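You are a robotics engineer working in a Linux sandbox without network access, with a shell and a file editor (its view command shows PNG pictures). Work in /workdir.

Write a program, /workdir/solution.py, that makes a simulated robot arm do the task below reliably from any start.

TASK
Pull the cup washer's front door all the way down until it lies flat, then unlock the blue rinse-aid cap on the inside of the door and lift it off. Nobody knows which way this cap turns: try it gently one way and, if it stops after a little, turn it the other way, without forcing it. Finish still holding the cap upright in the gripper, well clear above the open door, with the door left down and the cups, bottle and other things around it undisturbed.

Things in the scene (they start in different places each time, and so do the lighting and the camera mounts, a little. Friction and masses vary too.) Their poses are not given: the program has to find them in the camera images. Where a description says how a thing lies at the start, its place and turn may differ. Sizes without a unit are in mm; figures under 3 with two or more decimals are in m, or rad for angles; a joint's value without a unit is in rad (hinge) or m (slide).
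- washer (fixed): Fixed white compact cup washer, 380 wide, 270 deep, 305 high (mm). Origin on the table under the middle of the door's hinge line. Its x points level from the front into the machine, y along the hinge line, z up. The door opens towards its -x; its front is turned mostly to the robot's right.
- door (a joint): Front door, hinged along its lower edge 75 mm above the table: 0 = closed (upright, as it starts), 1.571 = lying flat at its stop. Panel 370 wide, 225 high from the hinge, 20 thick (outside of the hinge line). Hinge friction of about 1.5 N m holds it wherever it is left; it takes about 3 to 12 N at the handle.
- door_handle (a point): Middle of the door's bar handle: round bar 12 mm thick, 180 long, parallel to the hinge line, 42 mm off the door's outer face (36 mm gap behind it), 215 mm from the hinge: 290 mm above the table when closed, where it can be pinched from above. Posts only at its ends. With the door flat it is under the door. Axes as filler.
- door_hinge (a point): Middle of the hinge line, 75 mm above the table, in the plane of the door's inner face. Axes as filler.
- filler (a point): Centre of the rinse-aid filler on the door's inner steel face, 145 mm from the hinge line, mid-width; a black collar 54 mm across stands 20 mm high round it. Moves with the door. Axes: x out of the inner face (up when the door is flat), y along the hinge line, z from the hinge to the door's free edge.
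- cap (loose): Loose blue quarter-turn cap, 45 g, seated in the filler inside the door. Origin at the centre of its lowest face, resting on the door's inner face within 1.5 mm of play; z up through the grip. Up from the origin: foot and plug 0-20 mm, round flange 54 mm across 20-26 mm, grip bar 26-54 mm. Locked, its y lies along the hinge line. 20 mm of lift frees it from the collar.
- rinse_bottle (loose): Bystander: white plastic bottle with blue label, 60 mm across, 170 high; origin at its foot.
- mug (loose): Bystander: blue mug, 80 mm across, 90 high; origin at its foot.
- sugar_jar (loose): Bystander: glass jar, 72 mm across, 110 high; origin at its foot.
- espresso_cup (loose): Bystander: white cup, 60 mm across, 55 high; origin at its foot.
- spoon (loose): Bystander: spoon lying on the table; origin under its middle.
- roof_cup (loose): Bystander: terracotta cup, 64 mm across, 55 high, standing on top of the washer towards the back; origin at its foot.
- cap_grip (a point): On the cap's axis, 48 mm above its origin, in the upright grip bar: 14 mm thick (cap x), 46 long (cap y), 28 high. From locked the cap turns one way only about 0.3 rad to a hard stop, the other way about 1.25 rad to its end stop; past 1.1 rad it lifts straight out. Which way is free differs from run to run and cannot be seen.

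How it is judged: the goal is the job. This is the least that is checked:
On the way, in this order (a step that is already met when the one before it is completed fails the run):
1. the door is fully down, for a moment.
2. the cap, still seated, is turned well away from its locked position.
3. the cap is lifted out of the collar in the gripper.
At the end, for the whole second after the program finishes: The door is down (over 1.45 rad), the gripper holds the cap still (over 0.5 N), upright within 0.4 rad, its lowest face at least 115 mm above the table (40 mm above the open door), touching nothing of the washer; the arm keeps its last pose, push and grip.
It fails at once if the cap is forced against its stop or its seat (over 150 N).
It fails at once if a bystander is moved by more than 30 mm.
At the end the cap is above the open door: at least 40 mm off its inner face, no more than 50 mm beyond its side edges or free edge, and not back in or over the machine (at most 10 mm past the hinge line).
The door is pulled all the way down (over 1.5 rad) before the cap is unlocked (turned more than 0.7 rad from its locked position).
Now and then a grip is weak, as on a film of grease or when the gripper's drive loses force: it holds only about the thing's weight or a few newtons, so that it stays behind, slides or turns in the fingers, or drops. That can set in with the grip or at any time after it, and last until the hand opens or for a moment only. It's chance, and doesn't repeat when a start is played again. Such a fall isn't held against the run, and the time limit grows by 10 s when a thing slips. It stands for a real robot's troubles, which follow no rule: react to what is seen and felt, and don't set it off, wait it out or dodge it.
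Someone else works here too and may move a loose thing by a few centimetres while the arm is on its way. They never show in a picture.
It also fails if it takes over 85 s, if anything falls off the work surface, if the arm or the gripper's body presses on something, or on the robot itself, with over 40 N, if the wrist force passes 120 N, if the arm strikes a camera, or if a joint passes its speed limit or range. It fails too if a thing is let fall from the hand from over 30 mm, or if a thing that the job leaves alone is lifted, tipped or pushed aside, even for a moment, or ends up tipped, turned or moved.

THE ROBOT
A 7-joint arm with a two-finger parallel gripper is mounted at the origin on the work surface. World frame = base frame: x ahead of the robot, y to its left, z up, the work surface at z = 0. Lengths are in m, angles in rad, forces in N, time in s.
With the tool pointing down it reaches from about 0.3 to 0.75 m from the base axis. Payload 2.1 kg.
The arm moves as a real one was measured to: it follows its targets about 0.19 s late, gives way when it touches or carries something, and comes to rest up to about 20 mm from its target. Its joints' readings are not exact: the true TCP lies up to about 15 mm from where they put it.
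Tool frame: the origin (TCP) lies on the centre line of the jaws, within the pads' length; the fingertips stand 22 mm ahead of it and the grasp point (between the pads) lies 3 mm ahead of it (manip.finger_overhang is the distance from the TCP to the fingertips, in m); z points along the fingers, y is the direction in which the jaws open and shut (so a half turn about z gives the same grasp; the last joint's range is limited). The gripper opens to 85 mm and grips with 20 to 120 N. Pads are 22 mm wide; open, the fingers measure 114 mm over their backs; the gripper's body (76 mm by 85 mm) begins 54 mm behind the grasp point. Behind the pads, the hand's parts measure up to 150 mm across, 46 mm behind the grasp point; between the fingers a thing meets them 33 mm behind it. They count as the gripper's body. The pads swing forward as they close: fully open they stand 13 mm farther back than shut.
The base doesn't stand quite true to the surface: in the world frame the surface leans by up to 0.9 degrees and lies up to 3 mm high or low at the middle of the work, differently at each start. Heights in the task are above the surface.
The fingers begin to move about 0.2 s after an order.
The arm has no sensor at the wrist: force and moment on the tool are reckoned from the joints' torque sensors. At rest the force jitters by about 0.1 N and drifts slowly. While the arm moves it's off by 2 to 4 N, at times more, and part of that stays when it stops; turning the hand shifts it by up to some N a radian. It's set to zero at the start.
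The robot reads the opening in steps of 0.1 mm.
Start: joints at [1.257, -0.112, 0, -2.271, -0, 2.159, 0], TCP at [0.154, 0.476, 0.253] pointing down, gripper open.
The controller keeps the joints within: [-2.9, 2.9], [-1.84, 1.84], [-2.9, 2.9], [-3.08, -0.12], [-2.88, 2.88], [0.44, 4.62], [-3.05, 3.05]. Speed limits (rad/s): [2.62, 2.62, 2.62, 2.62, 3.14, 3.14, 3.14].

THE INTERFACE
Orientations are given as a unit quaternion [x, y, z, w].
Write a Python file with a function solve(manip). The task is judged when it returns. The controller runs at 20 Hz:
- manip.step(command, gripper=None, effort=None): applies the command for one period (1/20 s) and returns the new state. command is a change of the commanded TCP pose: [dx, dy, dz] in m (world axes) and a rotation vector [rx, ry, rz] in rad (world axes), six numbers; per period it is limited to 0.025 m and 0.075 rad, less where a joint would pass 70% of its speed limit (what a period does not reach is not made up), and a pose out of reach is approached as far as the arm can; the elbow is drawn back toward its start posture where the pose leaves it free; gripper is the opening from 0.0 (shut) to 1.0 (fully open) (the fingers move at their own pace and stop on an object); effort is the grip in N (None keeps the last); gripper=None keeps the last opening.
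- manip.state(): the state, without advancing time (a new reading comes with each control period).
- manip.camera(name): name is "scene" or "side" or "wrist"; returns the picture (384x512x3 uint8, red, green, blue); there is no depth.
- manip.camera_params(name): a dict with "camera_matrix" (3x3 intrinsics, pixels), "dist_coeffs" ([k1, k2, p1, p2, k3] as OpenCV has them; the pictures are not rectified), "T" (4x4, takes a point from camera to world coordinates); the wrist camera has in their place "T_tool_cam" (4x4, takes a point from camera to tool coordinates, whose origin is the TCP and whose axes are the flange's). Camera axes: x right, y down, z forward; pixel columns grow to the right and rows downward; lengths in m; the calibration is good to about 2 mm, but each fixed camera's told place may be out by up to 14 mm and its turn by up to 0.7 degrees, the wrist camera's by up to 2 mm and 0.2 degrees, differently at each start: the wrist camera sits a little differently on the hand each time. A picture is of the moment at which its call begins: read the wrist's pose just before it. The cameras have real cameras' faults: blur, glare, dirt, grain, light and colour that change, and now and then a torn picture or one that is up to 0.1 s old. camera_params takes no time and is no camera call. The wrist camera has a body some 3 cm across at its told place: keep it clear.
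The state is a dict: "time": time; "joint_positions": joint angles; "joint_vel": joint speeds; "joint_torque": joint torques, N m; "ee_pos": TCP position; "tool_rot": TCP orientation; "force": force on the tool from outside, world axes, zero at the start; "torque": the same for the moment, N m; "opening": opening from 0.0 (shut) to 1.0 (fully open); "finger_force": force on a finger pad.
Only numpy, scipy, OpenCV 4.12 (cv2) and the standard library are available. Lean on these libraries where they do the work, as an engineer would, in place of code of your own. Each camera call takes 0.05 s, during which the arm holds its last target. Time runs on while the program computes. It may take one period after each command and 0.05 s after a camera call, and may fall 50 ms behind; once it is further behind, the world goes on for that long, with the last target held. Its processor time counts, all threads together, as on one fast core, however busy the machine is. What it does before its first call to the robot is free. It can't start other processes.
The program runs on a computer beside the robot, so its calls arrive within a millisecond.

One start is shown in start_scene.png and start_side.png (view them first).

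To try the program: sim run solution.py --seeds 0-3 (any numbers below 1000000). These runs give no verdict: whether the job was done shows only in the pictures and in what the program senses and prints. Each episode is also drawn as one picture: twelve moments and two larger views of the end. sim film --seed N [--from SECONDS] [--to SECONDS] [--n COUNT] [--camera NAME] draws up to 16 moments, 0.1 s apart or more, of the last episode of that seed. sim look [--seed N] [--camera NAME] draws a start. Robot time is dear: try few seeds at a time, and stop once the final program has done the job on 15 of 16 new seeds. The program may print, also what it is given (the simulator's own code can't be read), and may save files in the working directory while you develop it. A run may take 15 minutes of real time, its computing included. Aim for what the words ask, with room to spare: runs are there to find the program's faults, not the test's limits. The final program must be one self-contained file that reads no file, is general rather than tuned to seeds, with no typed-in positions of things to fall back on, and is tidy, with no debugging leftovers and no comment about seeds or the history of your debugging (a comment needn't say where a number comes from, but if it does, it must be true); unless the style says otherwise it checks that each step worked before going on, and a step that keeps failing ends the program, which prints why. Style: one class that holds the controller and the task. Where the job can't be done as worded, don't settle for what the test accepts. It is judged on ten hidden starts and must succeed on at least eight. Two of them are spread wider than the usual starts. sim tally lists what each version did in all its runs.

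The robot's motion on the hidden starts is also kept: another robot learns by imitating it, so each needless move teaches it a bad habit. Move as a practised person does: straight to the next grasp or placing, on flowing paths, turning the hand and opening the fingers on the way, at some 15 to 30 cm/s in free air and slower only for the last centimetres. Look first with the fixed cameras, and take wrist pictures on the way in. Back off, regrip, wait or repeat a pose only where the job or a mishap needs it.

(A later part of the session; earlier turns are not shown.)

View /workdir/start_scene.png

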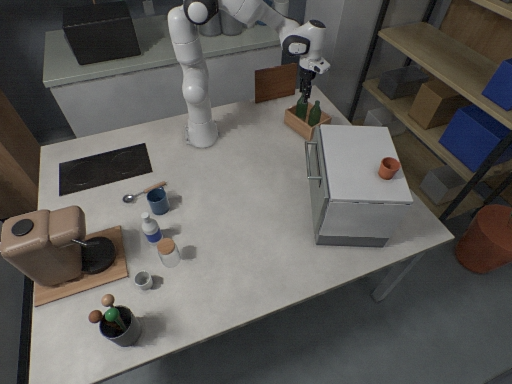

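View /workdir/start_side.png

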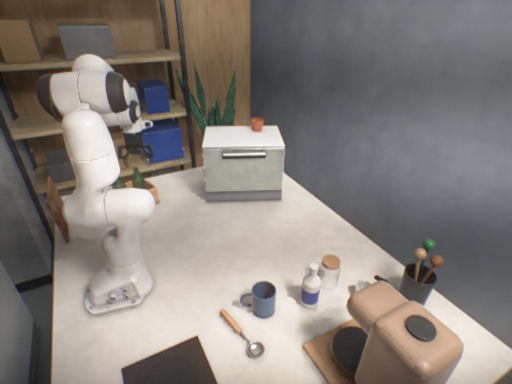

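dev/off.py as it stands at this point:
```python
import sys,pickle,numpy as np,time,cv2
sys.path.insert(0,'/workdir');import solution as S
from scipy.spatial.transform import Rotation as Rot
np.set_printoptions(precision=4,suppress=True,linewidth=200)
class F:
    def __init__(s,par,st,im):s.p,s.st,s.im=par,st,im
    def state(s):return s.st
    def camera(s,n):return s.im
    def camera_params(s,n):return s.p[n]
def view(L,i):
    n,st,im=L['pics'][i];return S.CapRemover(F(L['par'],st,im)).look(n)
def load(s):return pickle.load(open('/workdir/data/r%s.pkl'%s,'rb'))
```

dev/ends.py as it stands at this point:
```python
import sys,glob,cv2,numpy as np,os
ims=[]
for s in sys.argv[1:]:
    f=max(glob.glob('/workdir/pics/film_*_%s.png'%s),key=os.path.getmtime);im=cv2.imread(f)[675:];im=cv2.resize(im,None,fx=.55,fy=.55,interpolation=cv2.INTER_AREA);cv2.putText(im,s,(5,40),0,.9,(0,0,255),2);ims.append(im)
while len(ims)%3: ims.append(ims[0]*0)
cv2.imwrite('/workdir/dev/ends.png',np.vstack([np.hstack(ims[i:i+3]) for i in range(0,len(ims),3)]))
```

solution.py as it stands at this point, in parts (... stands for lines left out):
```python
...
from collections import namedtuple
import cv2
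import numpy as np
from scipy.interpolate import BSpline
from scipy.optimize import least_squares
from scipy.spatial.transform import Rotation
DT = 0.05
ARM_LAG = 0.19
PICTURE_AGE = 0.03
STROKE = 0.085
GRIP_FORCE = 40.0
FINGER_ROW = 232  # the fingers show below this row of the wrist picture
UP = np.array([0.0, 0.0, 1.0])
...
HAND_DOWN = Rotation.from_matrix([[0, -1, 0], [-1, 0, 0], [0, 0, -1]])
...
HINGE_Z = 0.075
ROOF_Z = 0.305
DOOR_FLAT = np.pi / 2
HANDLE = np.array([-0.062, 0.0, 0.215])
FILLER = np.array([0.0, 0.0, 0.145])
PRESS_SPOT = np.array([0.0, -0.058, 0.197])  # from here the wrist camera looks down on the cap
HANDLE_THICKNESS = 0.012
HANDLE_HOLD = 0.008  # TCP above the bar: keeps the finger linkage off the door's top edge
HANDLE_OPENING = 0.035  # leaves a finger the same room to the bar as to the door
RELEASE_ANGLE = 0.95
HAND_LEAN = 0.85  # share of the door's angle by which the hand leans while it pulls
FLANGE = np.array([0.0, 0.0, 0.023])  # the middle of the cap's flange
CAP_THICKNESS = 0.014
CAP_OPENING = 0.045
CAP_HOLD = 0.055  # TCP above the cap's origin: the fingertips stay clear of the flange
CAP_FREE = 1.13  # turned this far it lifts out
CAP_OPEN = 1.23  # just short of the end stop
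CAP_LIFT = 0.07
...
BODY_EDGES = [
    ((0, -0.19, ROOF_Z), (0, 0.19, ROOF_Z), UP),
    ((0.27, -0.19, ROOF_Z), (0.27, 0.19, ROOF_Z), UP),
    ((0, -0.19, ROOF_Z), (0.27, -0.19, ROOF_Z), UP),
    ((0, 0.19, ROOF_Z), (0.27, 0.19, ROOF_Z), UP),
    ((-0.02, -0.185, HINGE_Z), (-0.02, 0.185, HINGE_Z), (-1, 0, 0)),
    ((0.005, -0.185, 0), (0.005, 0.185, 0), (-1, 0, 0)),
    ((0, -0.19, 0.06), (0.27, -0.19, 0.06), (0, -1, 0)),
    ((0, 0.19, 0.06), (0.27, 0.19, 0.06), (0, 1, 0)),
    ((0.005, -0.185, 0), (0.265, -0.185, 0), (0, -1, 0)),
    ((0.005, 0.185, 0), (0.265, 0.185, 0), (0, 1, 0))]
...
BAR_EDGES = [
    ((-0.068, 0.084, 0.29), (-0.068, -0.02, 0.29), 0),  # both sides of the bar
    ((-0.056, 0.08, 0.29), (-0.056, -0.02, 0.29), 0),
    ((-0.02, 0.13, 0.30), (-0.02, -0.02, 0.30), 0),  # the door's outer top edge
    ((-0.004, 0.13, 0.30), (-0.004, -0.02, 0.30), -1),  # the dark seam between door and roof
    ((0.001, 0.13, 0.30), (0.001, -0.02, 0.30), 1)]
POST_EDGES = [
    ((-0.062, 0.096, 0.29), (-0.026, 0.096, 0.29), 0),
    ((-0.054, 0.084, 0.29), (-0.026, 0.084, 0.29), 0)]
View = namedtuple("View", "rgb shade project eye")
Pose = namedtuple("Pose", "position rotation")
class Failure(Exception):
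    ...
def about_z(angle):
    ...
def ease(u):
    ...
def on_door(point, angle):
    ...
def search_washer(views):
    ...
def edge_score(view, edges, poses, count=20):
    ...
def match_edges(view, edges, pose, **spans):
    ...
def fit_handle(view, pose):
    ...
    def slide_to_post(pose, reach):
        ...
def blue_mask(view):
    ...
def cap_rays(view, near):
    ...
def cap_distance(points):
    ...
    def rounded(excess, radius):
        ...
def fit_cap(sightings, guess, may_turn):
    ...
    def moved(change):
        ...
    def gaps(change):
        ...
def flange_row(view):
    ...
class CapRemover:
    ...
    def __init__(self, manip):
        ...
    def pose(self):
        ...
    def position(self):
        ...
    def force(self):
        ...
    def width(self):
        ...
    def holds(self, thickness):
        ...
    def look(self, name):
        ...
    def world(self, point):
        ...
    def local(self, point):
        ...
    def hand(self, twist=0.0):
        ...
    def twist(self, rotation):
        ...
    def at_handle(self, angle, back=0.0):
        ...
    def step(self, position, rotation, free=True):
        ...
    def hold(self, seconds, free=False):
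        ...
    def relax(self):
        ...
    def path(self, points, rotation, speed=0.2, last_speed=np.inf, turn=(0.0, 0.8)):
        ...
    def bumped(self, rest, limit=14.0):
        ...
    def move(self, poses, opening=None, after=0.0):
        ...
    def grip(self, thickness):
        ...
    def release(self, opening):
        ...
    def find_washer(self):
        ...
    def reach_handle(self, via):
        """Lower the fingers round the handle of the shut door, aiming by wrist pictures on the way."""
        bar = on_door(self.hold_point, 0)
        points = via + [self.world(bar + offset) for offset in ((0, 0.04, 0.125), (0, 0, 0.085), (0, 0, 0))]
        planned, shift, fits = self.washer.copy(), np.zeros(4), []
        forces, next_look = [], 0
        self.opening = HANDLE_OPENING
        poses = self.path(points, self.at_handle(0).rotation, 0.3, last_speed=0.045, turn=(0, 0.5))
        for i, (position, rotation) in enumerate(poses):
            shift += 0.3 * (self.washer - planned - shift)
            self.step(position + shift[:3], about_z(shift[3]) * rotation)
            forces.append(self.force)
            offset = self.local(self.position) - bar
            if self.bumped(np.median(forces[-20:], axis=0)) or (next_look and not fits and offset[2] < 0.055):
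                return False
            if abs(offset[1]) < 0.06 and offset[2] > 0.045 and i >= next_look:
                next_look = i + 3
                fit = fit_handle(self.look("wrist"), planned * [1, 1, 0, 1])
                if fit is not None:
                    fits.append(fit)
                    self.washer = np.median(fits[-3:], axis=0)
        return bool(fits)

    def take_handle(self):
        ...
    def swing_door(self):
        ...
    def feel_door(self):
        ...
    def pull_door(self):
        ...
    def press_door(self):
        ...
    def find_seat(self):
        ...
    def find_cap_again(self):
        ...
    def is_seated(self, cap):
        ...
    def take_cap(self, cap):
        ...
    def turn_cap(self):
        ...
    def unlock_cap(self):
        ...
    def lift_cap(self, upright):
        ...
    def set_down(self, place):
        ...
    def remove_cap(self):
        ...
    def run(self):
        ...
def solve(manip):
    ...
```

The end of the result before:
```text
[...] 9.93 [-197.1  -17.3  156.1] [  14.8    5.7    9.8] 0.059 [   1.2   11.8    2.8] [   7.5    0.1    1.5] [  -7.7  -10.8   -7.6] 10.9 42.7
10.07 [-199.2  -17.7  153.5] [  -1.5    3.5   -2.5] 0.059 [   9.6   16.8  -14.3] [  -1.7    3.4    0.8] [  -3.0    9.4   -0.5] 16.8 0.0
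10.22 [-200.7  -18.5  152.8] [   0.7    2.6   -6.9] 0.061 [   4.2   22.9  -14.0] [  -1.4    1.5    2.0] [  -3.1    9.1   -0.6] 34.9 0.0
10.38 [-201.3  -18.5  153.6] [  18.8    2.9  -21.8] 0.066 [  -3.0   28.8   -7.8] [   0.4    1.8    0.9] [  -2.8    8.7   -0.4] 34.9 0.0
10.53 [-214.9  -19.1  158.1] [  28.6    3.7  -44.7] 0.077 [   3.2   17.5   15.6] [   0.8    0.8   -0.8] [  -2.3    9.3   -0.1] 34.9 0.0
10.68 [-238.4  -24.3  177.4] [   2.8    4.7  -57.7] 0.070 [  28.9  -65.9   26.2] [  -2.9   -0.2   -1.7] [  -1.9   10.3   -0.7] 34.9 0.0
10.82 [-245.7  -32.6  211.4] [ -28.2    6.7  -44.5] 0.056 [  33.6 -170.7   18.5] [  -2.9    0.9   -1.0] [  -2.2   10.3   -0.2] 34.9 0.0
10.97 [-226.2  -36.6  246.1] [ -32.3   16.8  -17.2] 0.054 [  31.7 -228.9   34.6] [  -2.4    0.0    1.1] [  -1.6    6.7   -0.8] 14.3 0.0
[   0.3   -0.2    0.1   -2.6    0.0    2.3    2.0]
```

```bash
cd /workdir; python3 - <<'E'
import sys;sys.path.insert(0,'dev');from off import *
R=[]
for s in list(range(4,28))+[31,33,34]+list(range(36,46)):
    L=load(s);w0,sc=S.search_washer([view(L,0),view(L,1)]);ii=[i for i,p in enumerate(L['pics']) if p[0]=='wrist']
    hi=[i for i in ii if L['pics'][i][1]['ee_pos'][2]>.3]
    T=np.array([x[3]['time'] for x in L['steps']]);P=np.array([x[3]['ee_pos'] for x in L['steps']]);fs=[]
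    for i in hi[-3:]:
        n,st,im=L['pics'][i];st=dict(st);st['ee_pos']=np.array([np.interp(st['time']-.03,T,P[:,k]) for k in range(3)])
        fs.append(S.fit_handle(S.CapRemover(F(L['par'],st,im)).look(n),w0))
    R.append((s,np.median(fs,0)[2]*1e3,(L['pics'][ii[len(hi)]][1]['ee_pos'][2]-.022-.081)*1e3))
R=np.array(R);print(R.round(0).T);print(R[:,1:].mean(0),R[:,1:].std(0),np.corrcoef(R[:,1:].T)[0,1],np.polyfit(R[:,1],R[:,2],1))
E
```

```text
[[ 4.  5.  6.  7.  8.  9. 10. 11. 12. 13. 14. 15. 16. 17. 18. 19. 20. 21. 22. 23. 24. 25. 26. 27. 31. 33. 34. 36. 37. 38. 39. 40. 41. 42. 43. 44. 45.]
 [ 3. -3.  3. -3. -0. -0. -0. -9. -0. -0. -3. -6. -0.  3. -3. -0. -3.  3. -3.  3. -0. -0. -3.  3. -3. -3. -6.  3. -3. -0.  3. -0. -3.  6. -0. -3. -0.]
 [ 4. -2.  2. -1.  1.  1.  1. -4. -0. -0.  1. -5.  3. -0.  0. -1.  1.  3. -0.  4. -0.  1. -1.  1.  4. -0. -2.  2.  1.  2.  1.  2.  5.  2.  5.  3.  3.]]
[-0.7297  1.0036] [3.0725 2.2272] 0.5527620633457738 [0.4007 1.296 ]
```

```bash
cd /workdir; python3 - <<'E'
s=open('solution.py').read()
a="self.washer = np.median(fits[-3:], axis=0)"
assert a in s
s=s.replace(a,"self.washer = np.median(fits[-3:], axis=0) * [1, 1, 0.5, 1]  # height is the least sure")
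open('solution.py','w').write(s)
E
sed -n '/# ---- the door/,$p' solution.py; awk 'length>120' solution.py; sim run solution.py --seeds 100-107 | grep -v drawn
```

```text
    # ---- the door

    def find_washer(self):
        for _ in range(4):
            self.washer, score = search_washer([self.look("scene"), self.look("side")])
            if score > 8.5:
                break
        else:
            raise Failure("the washer is not found in the fixed cameras' pictures")
        # Keep the wrist off the shoulder if the door opens toward it, and within reach if it is far.
        near = np.interp(self.local(np.zeros(3))[1], [0.18, 0.38], [1, 0])
        far = np.interp(np.linalg.norm(self.world(HANDLE)[:2]), [0.64, 0.75], [0, 1])
        self.slant = 0.35 * near - 0.15 * far
        self.hold_point = HANDLE + [0, 0.035 * (far - near), HANDLE_HOLD]

    def reach_handle(self, via):
        """Lower the fingers round the handle of the shut door, aiming by wrist pictures on the way."""
        bar = on_door(self.hold_point, 0)
        points = via + [self.world(bar + offset) for offset in ((0, 0.04, 0.125), (0, 0, 0.085), (0, 0, 0))]
        planned, shift, fits = self.washer.copy(), np.zeros(4), []
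        forces, next_look = [], 0
        self.opening = HANDLE_OPENING
        poses = self.path(points, self.at_handle(0).rotation, 0.3, last_speed=0.045, turn=(0, 0.5))
        for i, (position, rotation) in enumerate(poses):
            shift += 0.3 * (self.washer - planned - shift)
            self.step(position + shift[:3], about_z(shift[3]) * rotation)
            forces.append(self.force)
            offset = self.local(self.position) - bar
            if self.bumped(np.median(forces[-20:], axis=0)) or (next_look and not fits and offset[2] < 0.055):
                return False
            if abs(offset[1]) < 0.06 and offset[2] > 0.045 and i >= next_look:
                next_look = i + 3
                fit = fit_handle(self.look("wrist"), planned * [1, 1, 0, 1])
                if fit is not None:
                    fits.append(fit)
                    self.washer = np.median(fits[-3:], axis=0) * [1, 1, 0.5, 1]  # height is the least sure
        return bool(fits)

    def take_handle(self):
        via = [self.position + 0.19 * UP, self.world(on_door(self.hold_point, 0) + [0.02, 0.24, 0.145])]
        for _ in range(3):
            if self.reach_handle(via) and self.grip(HANDLE_THICKNESS):
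                return
            print("The handle was missed; trying again.")
            self.release(HANDLE_OPENING)
            above = self.world(on_door(self.hold_point, 0) + [0, 0.05, 0.13])
            self.move(self.path([np.r_[self.position[:2], above[2]], above], self.target.rotation))
            via = []
        raise Failure("the handle could not be gripped")

    def swing_door(self):
        """Draw the handle along its arc; returns whether it stayed in the grip."""
        first = self.door
        count = int(np.ceil(6 + 32 * (RELEASE_ANGLE - first)))
        for u in np.arange(1, count + 1) / count:
            self.step(*self.at_handle(first + (RELEASE_ANGLE - first) * ease(0.1 + 0.9 * u)), free=False)
            if not self.feel_door():
                return False
            if np.linalg.norm(self.force) > 45:
                self.relax()
                self.hold(0.3)
                raise Failure("the door does not give way")
        self.opening = HANDLE_OPENING  # the fingers take as long to start as the arm does to arrive
        self.hold(0.15)
        self.feel_door()
        return True

    def feel_door(self):
        """Read the door's angle from the hand, the bar being at the inner finger; False if it slips."""
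        if self.width > HANDLE_THICKNESS / 2 and self.state["finger_force"] > 0.5:
            x, _, z = self.local(self.position) - HINGE_Z * UP
            slack = max(0, self.width - HANDLE_THICKNESS) / 2
            self.door = np.arctan2(-x, z) - np.arctan2(-HANDLE[0], self.hold_point[2]) - slack / HANDLE[2]
        return self.holds(HANDLE_THICKNESS)

    def pull_door(self):
        for _ in range(4):
            if self.swing_door() or self.door > RELEASE_ANGLE - 0.12:
                self.opening = HANDLE_OPENING
                self.relax()
                self.hold(0.15)
                return
            print("The handle slipped; gripping it again.")
            lost = self.width < HANDLE_THICKNESS
            self.release(HANDLE_OPENING)
            points = [self.at_handle(self.door, back).position for back in ([0.08, 0.06, 0] if lost else [0])]
            poses = self.path(points, self.at_handle(self.door).rotation, last_speed=0.03)
            if not (self.move(poses) and self.grip(HANDLE_THICKNESS)):
                raise Failure("the handle could not be gripped again")
        raise Failure("the handle keeps slipping")

    def press_door(self):
        """Go over the door's free edge and press it down with shut fingers until it is felt to stop."""
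        tip = self.manip.finger_overhang * UP
        gap = 0.025
        over_edge = (self.hold_point + 0.052 * UP, (-0.045, self.hold_point[1], 0.295), (0.045, PRESS_SPOT[1], 0.285))
        points = [self.world(on_door(point, self.door)) for point in over_edge]
        points.append(self.world(on_door(PRESS_SPOT + [gap, 0, 0], self.door) + tip))
        if not self.move(self.path(points, self.hand(), turn=(0.2, 0.95)), opening=0.0, after=0.025):
            raise Failure("the hand ran into something on its way over the door's edge")

        angle = self.door - gap / PRESS_SPOT[2]
        heights, pushes = [], []
        while angle < DOOR_FLAT + 0.3 and self.force[2] < 60:
            angle += DT * np.interp(angle, [1.3, 1.52], [0.8, 0.17])
            self.step(self.world(on_door(PRESS_SPOT, angle) + tip), self.hand(), free=False)
            heights.append(self.local(self.position - tip)[2] - HINGE_Z)
            pushes.append(self.force[2])
            stalled = len(heights) > 5 and heights[-5] - heights[-1] < 0.001
            if stalled and min(pushes[-2:]) > np.median(pushes) + 6 and heights[-1] < 0.022:
                self.relax()
                return
        self.relax()
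        self.hold(0.3)
        raise Failure("the door was not felt to come to its stop")

    # ---- the cap

    def find_seat(self):
        """Measure the locked cap while the fingertips rest on the door."""
        place = self.world(on_door(FILLER, DOOR_FLAT))
        place[2] = self.position[2] - self.manip.finger_overhang - 0.006
        self.seat = Pose(place, about_z(self.washer[3]))
        for _ in range(3):
            view = self.look("wrist")
            rays = cap_rays(view, place)
            if rays is not None:
                cap, misfit = fit_cap([(view.eye, rays)], self.seat, may_turn=False)
                if misfit < 0.001 and np.linalg.norm(cap.position - place) < 0.016:
                    self.seat = cap
                    return
            self.hold(DT)
        print("The cap is not seen clearly; going by the measured handle and door.")

    def find_cap_again(self):
        """After a slip: see whether the cap is in its seat; if not, fit its tilted pose from two looks."""
        twist = self.twist(self.target.rotation)
        ahead, aside = self.hand(twist).apply([[1, 0, 0], [0, 1, 0]])
        in_seat = Pose(self.seat.position, about_z(self.washer[3] + twist))
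        self.opening = 0.07
        sightings = []
        for offset in (0.015 * ahead, 0.045 * ahead + 0.05 * aside):
            above = self.seat.position + 0.135 * UP + offset
            if not self.move(self.path([np.r_[self.position[:2], above[2]], above], self.hand(twist))):
                raise Failure("the hand ran into something above the door")
            self.hold(0.3, free=True)
            view = self.look("wrist")
            rays = cap_rays(view, self.seat.position)
            if rays is None:
                raise Failure("the cap is no longer in sight")
            sightings.append((view.eye, rays))
            cap, misfit = fit_cap(sightings, in_seat, may_turn=False)
            if not self.unlocked and misfit < 0.001:
                return cap
            if misfit < 0.0007 and self.is_seated(cap):
                return in_seat

        sight = rays.mean(0)
        middle = view.eye + sight * (self.seat.position[2] + 0.035 - view.eye[2]) / sight[2]
        guesses = [about_z(self.washer[3] + twist + turn) * Rotation.from_rotvec([tilt, 0, 0])
                   for tilt, turn in ((0, 0), (-0.6, -0.3), (-0.6, 0.3), (0.6, -0.3), (0.6, 0.3))]
        fits = [fit_cap(sightings, Pose(middle - guess.apply(0.03 * UP), guess), may_turn=True) for guess in guesses]
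        cap, misfit = min(fits, key=lambda fit: fit[1])
        if misfit > 0.001 or cap.rotation.apply(UP)[2] < np.cos(1.1):
            raise Failure("the cap has fallen over and cannot be taken by its grip")
        return cap

    def is_seated(self, cap):
        offset = cap.position + cap.rotation.apply(FLANGE) - self.seat.position - FLANGE
        return not self.unlocked or (np.linalg.norm(offset) < 0.009 and cap.rotation.apply(UP)[2] > np.cos(0.25))

    def take_cap(self, cap):
        """Bring the fingers round the cap's grip bar and close them."""
        across, axis = cap.rotation.apply([1, 0, 0]), cap.rotation.apply(UP)
        if self.is_seated(cap):
            rotation, axis = self.hand(self.twist(cap.rotation * HAND_DOWN)), UP
        else:
            # Lean with a tilted cap only away from the machine; otherwise just line up the jaws.
            back = UP - across * across[2]
            if axis @ about_z(self.washer[3]).apply([1, 0, 0]) < 0:
                back = back + 1.5 * axis
            back /= np.linalg.norm(back)
            rotation = Rotation.from_matrix(np.c_[np.cross(across, back), -across, -back])
        start = self.target.position
        hold = cap.position + cap.rotation.apply(FLANGE) + (CAP_HOLD - FLANGE[2]) * axis
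        above = hold - rotation.apply(0.042 * UP)
        points = [above, hold]
        if start[2] < above[2]:
            points = [np.r_[start[:2], above[2]], np.r_[(start + above)[:2] / 2, above[2]]] + points
        poses = self.path(points, rotation, last_speed=0.045, turn=(0, 0.6))
        return self.move(poses, opening=CAP_OPENING, after=0.008) and self.grip(CAP_THICKNESS)

    def turn_cap(self):
        """Turn the cap until it is open or resists; returns how far it then is from locked."""
        position, angle = self.target.position, self.way * self.twist(self.target.rotation)
        width, torques = self.width, []
        for _ in range(120):
            rate = np.interp(angle, [0.1, 0.3, 0.45, 0.58, 1.1, CAP_OPEN], [1.0, 0.3, 0.3, 1.0, 1.0, 0.4])
            angle += np.clip(CAP_OPEN - angle, -rate * DT, rate * DT)
            self.step(position, self.hand(self.way * angle), free=False)
            reached = self.way * self.twist(self.pose.rotation)
            if reached > 0:
                torques.append(-self.way * self.state["torque"][2])
            if reached > 0.2:
                # A stop shows as a rising torque or, if the grip is weak, as the jaws being prised apart.
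                rise = np.mean(torques[-2:]) - np.median(torques[-18:])
                if (rise > 0.38 and reached < 0.5) or abs(rise) > 0.7 or self.width > width + 0.0011:
                    self.target = Pose(position, self.hand(self.way * (reached - 0.02)))
                    break
            if abs(reached - CAP_OPEN) < 0.06:
                break
        return reached

    def unlock_cap(self):
        """Try the cap one way and, if it stops after a little, the other; False if the grip is lost."""
        for _ in range(5):
            reached = self.turn_cap()
            if not self.holds(CAP_THICKNESS):
                return False
            if reached > CAP_FREE:
                self.unlocked = True
                return True
            if reached < 0.6:
                self.way = -self.way
        raise Failure("the cap does not turn either way")

    def lift_cap(self, upright):
        """Lift the cap straight up and level it with `upright`; returns whether it is held still."""
        if self.state["finger_force"] < 0.6 * GRIP_FORCE:
            print("The grip has weakened; gripping the cap again.")
            self.opening = CAP_THICKNESS + 0.008
            self.hold(0.25)
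            if not self.grip(CAP_THICKNESS):
                return False
        start, rest = self.target, self.force
        first_row = flange_row(self.look("wrist"))
        for pose in self.path([start.position + CAP_LIFT * UP], upright * start.rotation, 0.15, turn=(0.5, 1)):
            self.step(*pose, free=self.position[2] > start.position[2] + 0.015)
            if self.bumped(rest, 18.0):
                print("The cap catches in the collar.")
                return False
            if not self.holds(CAP_THICKNESS):
                print("The cap slipped out of the fingers.")
                return False

        for _ in range(3):
            before = flange_row(self.look("wrist"))
            self.hold(0.25, free=True)
            after = flange_row(self.look("wrist"))
            if not self.holds(CAP_THICKNESS):
                print("The cap slipped out of the fingers.")
                return False
            if not (abs(after - before) > 1.5 or abs(after - first_row) > 16):
                return True
        print("The cap slides in the fingers; putting it back.")
        self.set_down(start)
        return False

    def set_down(self, place):
        """Lower the cap to where it was taken from, or until it touches."""
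        rest = self.force
        for pose in self.path([place.position], place.rotation, 0.15, last_speed=0.03, turn=(0, 0.5)):
            self.step(*pose)
            if self.position[2] < place.position[2] + 0.04 and self.bumped(rest, 7.0):
                break
        self.hold(0.2)

    def remove_cap(self):
        cap = self.seat
        for _ in range(4):
            if self.take_cap(cap):
                if self.is_seated(cap):
                    done = self.unlock_cap() and self.lift_cap(Rotation.identity())
                else:
                    done = self.lift_cap(Rotation.align_vectors([UP], [cap.rotation.apply(UP)])[0])
                if done:
                    return
            self.release(CAP_OPENING)
            cap = self.find_cap_again()
        raise Failure("the cap could not be lifted off")

    def run(self):
        self.find_washer()
        self.take_handle()
        self.pull_door()
        self.press_door()
        self.find_seat()
        self.remove_cap()


def solve(manip):
    try:
        CapRemover(manip).run()
        print("The door is down and the cap is held above it.")
    except Failure as reason:
        print("Stopped:", reason)
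seed 100: ran (17.07 s, 0.17 s of it while the program computed)
  peaks (forces smoothed over 0.04 s; joint_speed as a share of its limit): {'wrist_N': 12.23, 'joint_speed': 0.57}
  printed:
    The door is down and the cap is held above it.
seed 101: ran (17.82 s, 0.17 s of it while the program computed)
  peaks (forces smoothed over 0.04 s; joint_speed as a share of its limit): {'wrist_N': 11.05, 'joint_speed': 0.37}
  printed:
    The door is down and the cap is held above it.
seed 102: ran (16.31 s, 0.06 s of it while the program computed)
  peaks (forces smoothed over 0.04 s; joint_speed as a share of its limit): {'wrist_N': 16.61, 'joint_speed': 0.51}
  printed:
    The door is down and the cap is held above it.
seed 103: ran (17.42 s, 0.17 s of it while the program computed)
  peaks (forces smoothed over 0.04 s; joint_speed as a share of its limit): {'wrist_N': 11.0, 'joint_speed': 0.38}
  printed:
    The door is down and the cap is held above it.
seed 104: ran (17.91 s, 0.16 s of it while the program computed)
  peaks (forces smoothed over 0.04 s; joint_speed as a share of its limit): {'wrist_N': 13.87, 'joint_speed': 0.54}
  printed:
    The door is down and the cap is held above it.
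seed 105: ran (16.72 s, 0.17 s of it while the program computed)
  peaks (forces smoothed over 0.04 s; joint_speed as a share of its limit): {'wrist_N': 13.62, 'joint_speed': 0.44}
  printed:
    The door is down and the cap is held above it.
seed 106: ran (17.4 s, 0.15 s of it while the program computed)
  peaks (forces smoothed over 0.04 s; joint_speed as a share of its limit): {'wrist_N': 15.02, 'joint_speed': 0.47}
  printed:
    The door is down and the cap is held above it.
seed 107: ran (16.6 s, 0.15 s of it while the program computed)
  peaks (forces smoothed over 0.04 s; joint_speed as a share of its limit): {'wrist_N': 13.4, 'joint_speed': 0.38}
  printed:
    The door is down and the cap is held above it.
8 run
```

```bash
cd /workdir; sim run solution.py --seeds 108-115 | grep -v drawn; python3 dev/ends.py $(seq 100 115); sim film --seed 104 --from 3.5 --to 17 --n 16 --camera side; sim tally | tail -25
```

View /workdir/dev/ends.png

```text
seed 108: ran (17.02 s, 0.17 s of it while the program computed)
  peaks (forces smoothed over 0.04 s; joint_speed as a share of its limit): {'wrist_N': 15.13, 'joint_speed': 0.52}
  printed:
    The grip has weakened; gripping the cap again.
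    The door is down and the cap is held above it.
seed 109: ran (16.72 s, 0.17 s of it while the program computed)
  peaks (forces smoothed over 0.04 s; joint_speed as a share of its limit): {'wrist_N': 11.2, 'joint_speed': 0.47}
  printed:
    The door is down and the cap is held above it.
seed 110: ran (16.37 s, 0.17 s of it while the program computed)
  peaks (forces smoothed over 0.04 s; joint_speed as a share of its limit): {'wrist_N': 12.84, 'joint_speed': 0.52}
  printed:
    The door is down and the cap is held above it.
seed 111: ran (16.67 s, 0.17 s of it while the program computed)
  peaks (forces smoothed over 0.04 s; joint_speed as a share of its limit): {'wrist_N': 12.91, 'joint_speed': 0.41}
  printed:
    The door is down and the cap is held above it.
seed 112: ran (18.07 s, 0.17 s of it while the program computed)
  peaks (forces smoothed over 0.04 s; joint_speed as a share of its limit): {'wrist_N': 11.75, 'joint_speed': 0.56}
  printed:
    The door is down and the cap is held above it.
seed 113: ran (18.15 s, 0.15 s of it while the program computed)
  peaks (forces smoothed over 0.04 s; joint_speed as a share of its limit): {'wrist_N': 12.62, 'joint_speed': 0.4}
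  printed:
    The door is down and the cap is held above it.
seed 114: ran (16.36 s, 0.16 s of it while the program computed)
  peaks (forces smoothed over 0.04 s; joint_speed as a share of its limit): {'wrist_N': 10.7, 'joint_speed': 0.38}
  printed:
    The door is down and the cap is held above it.
seed 115: ran (17.42 s, 0.17 s of it while the program computed)
  peaks (forces smoothed over 0.04 s; joint_speed as a share of its limit): {'wrist_N': 11.59, 'joint_speed': 0.39}
  printed:
    The door is down and the cap is held above it.
8 run
picture: /workdir/pics/part_3_104.png
versions 1-2: 22 runs
version 3, dev/run.py: 4 runs, on seeds 0-3; peak wrist force 1 N, highest fall 0 mm, largest shift of a thing to be left alone 0 mm
version 4, dev/run.py: 2 runs, on seeds 2-3; peak wrist force 28 N, highest fall 0 mm, largest shift of a thing to be left alone 0 mm
version 5, dev/run.py: 2 runs, on seeds 0-1; peak wrist force 28 N, highest fall 0 mm, largest shift of a thing to be left alone 0 mm
version 6, dev/run.py: 8 runs, on seeds 4-11; peak wrist force 24 N, highest fall 0 mm, largest shift of a thing to be left alone 0 mm
version 7, dev/run.py: 8 runs, on seeds 12-19; peak wrist force 17 N, highest fall 42 mm, largest shift of a thing to be left alone 0 mm
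version 8, dev/run.py: 8 runs, on seeds 20-27; peak wrist force 15 N, highest fall 1 mm, largest shift of a thing to be left alone 0 mm
version 9, dev/run.py: 6 runs, on seeds 30-35; peak wrist force 41 N, highest fall 60 mm, largest shift of a thing to be left alone 0 mm
version 10, dev/run.py: 8 runs, on seeds 36-43; peak wrist force 21 N, highest fall 125 mm, largest shift of a thing to be left alone 0 mm
version 11, dev/run.py: 4 runs, on seeds 42-45; peak wrist force 14 N, highest fall 17 mm, largest shift of a thing to be left alone 0 mm
version 12, dev/run.py: 2 runs, on seeds 11,19; peak wrist force 24 N, highest fall 1 mm, largest shift of a thing to be left alone 0 mm
version 13, dev/run.py: 1 runs, on seeds 11; peak wrist force 22 N, highest fall 1 mm, largest shift of a thing to be left alone 0 mm
version 14, solution.py as it stands: 16 runs, on seeds 100-115; peak wrist force 17 N, highest fall 1 mm, largest shift of a thing to be left alone 0 mm
```

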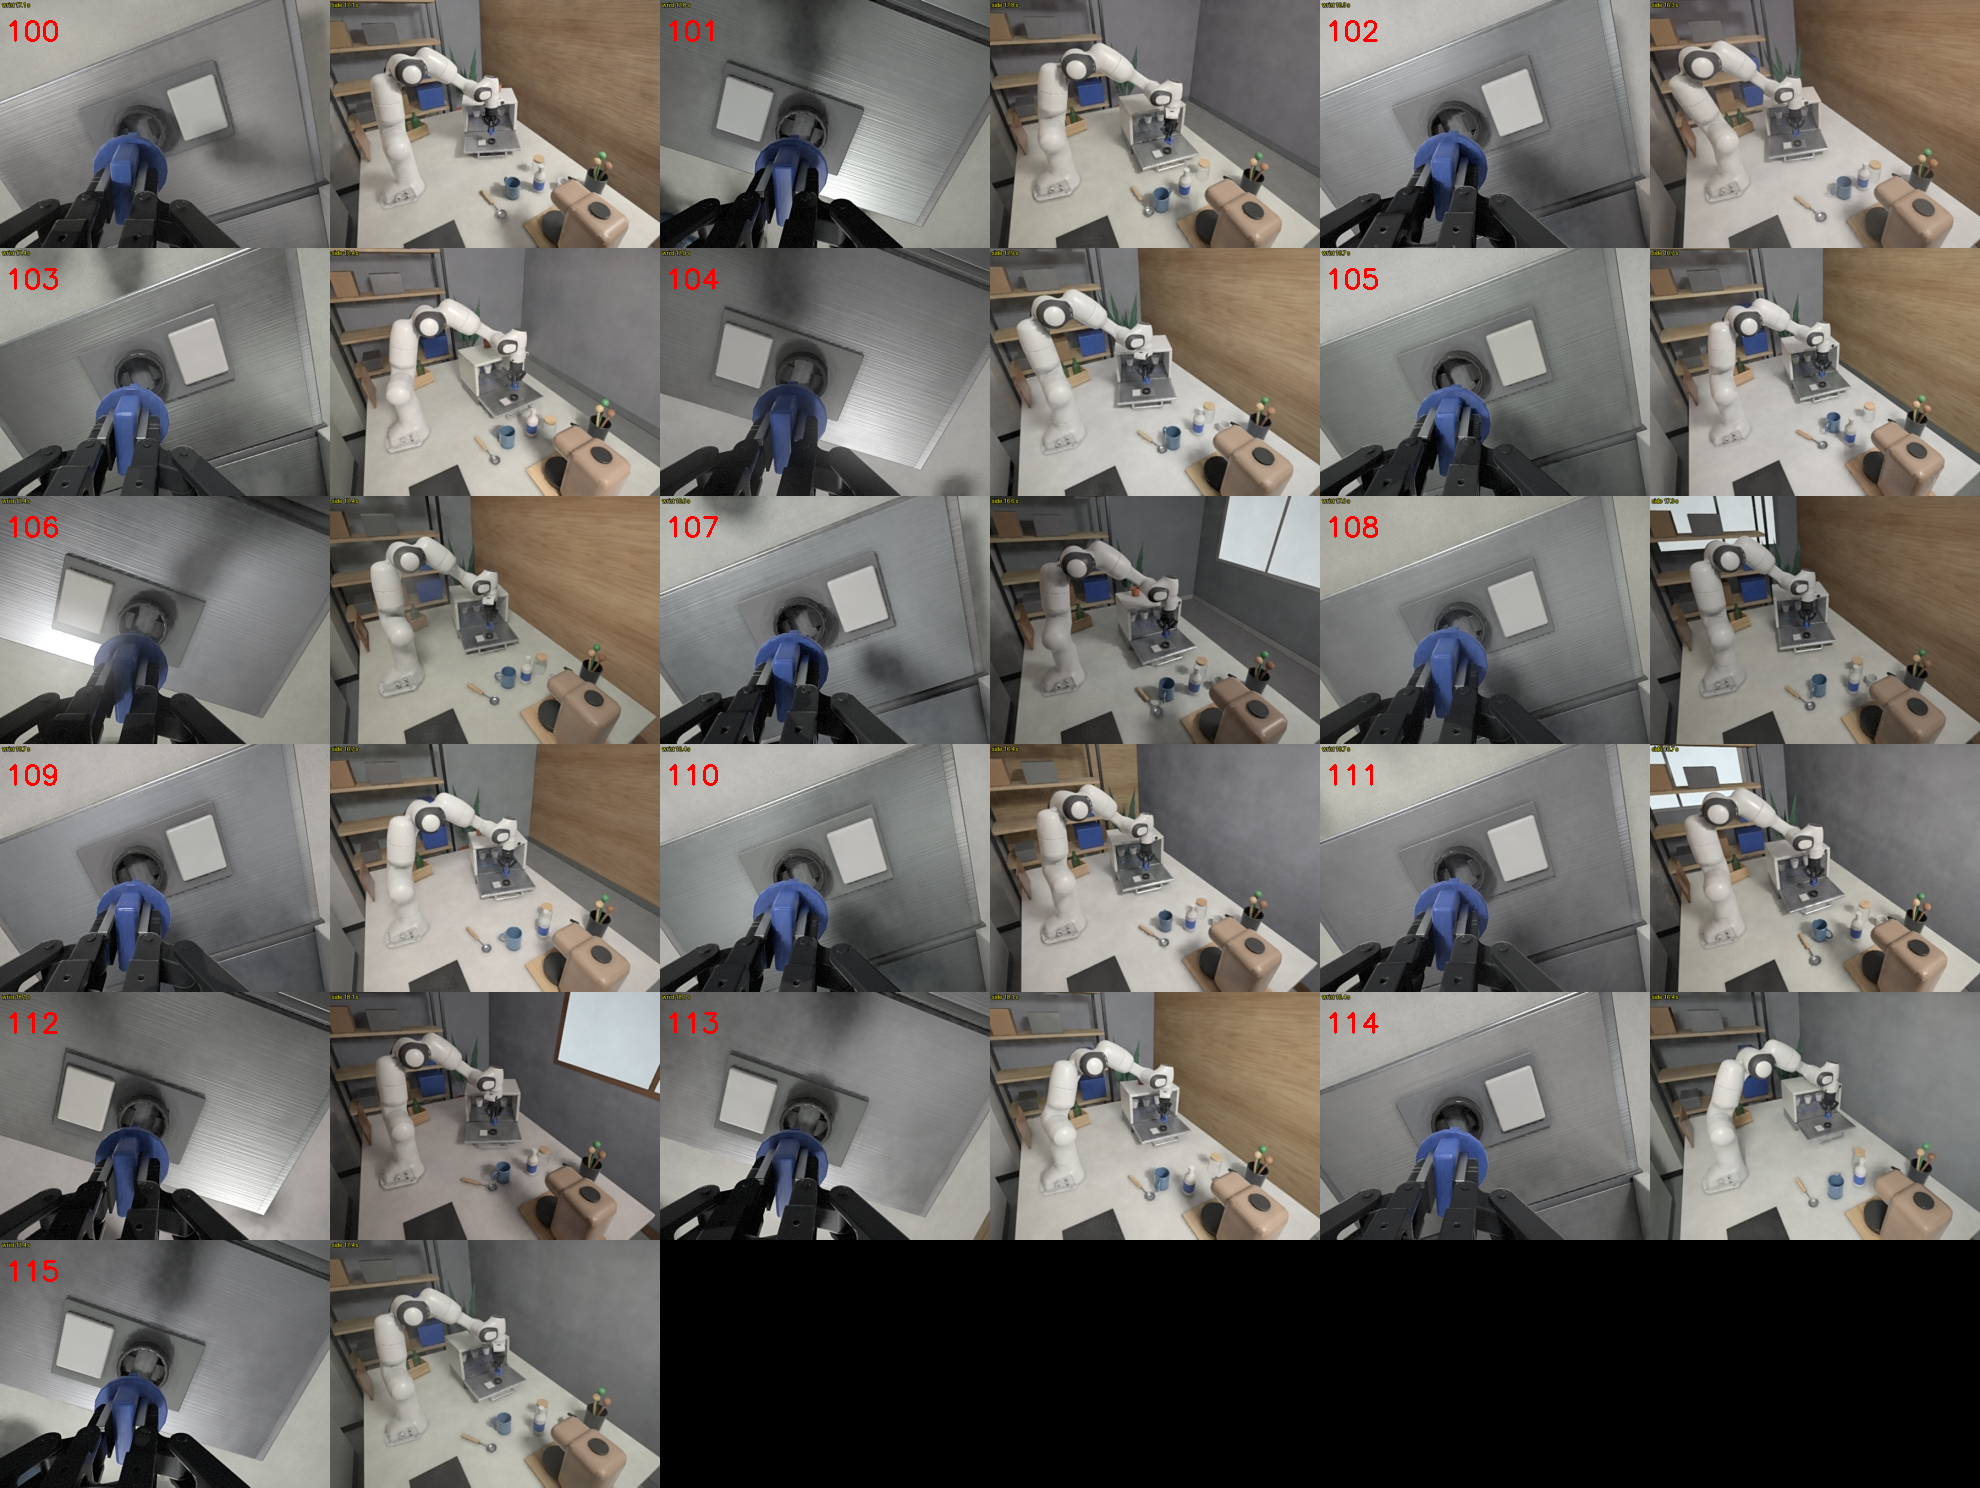

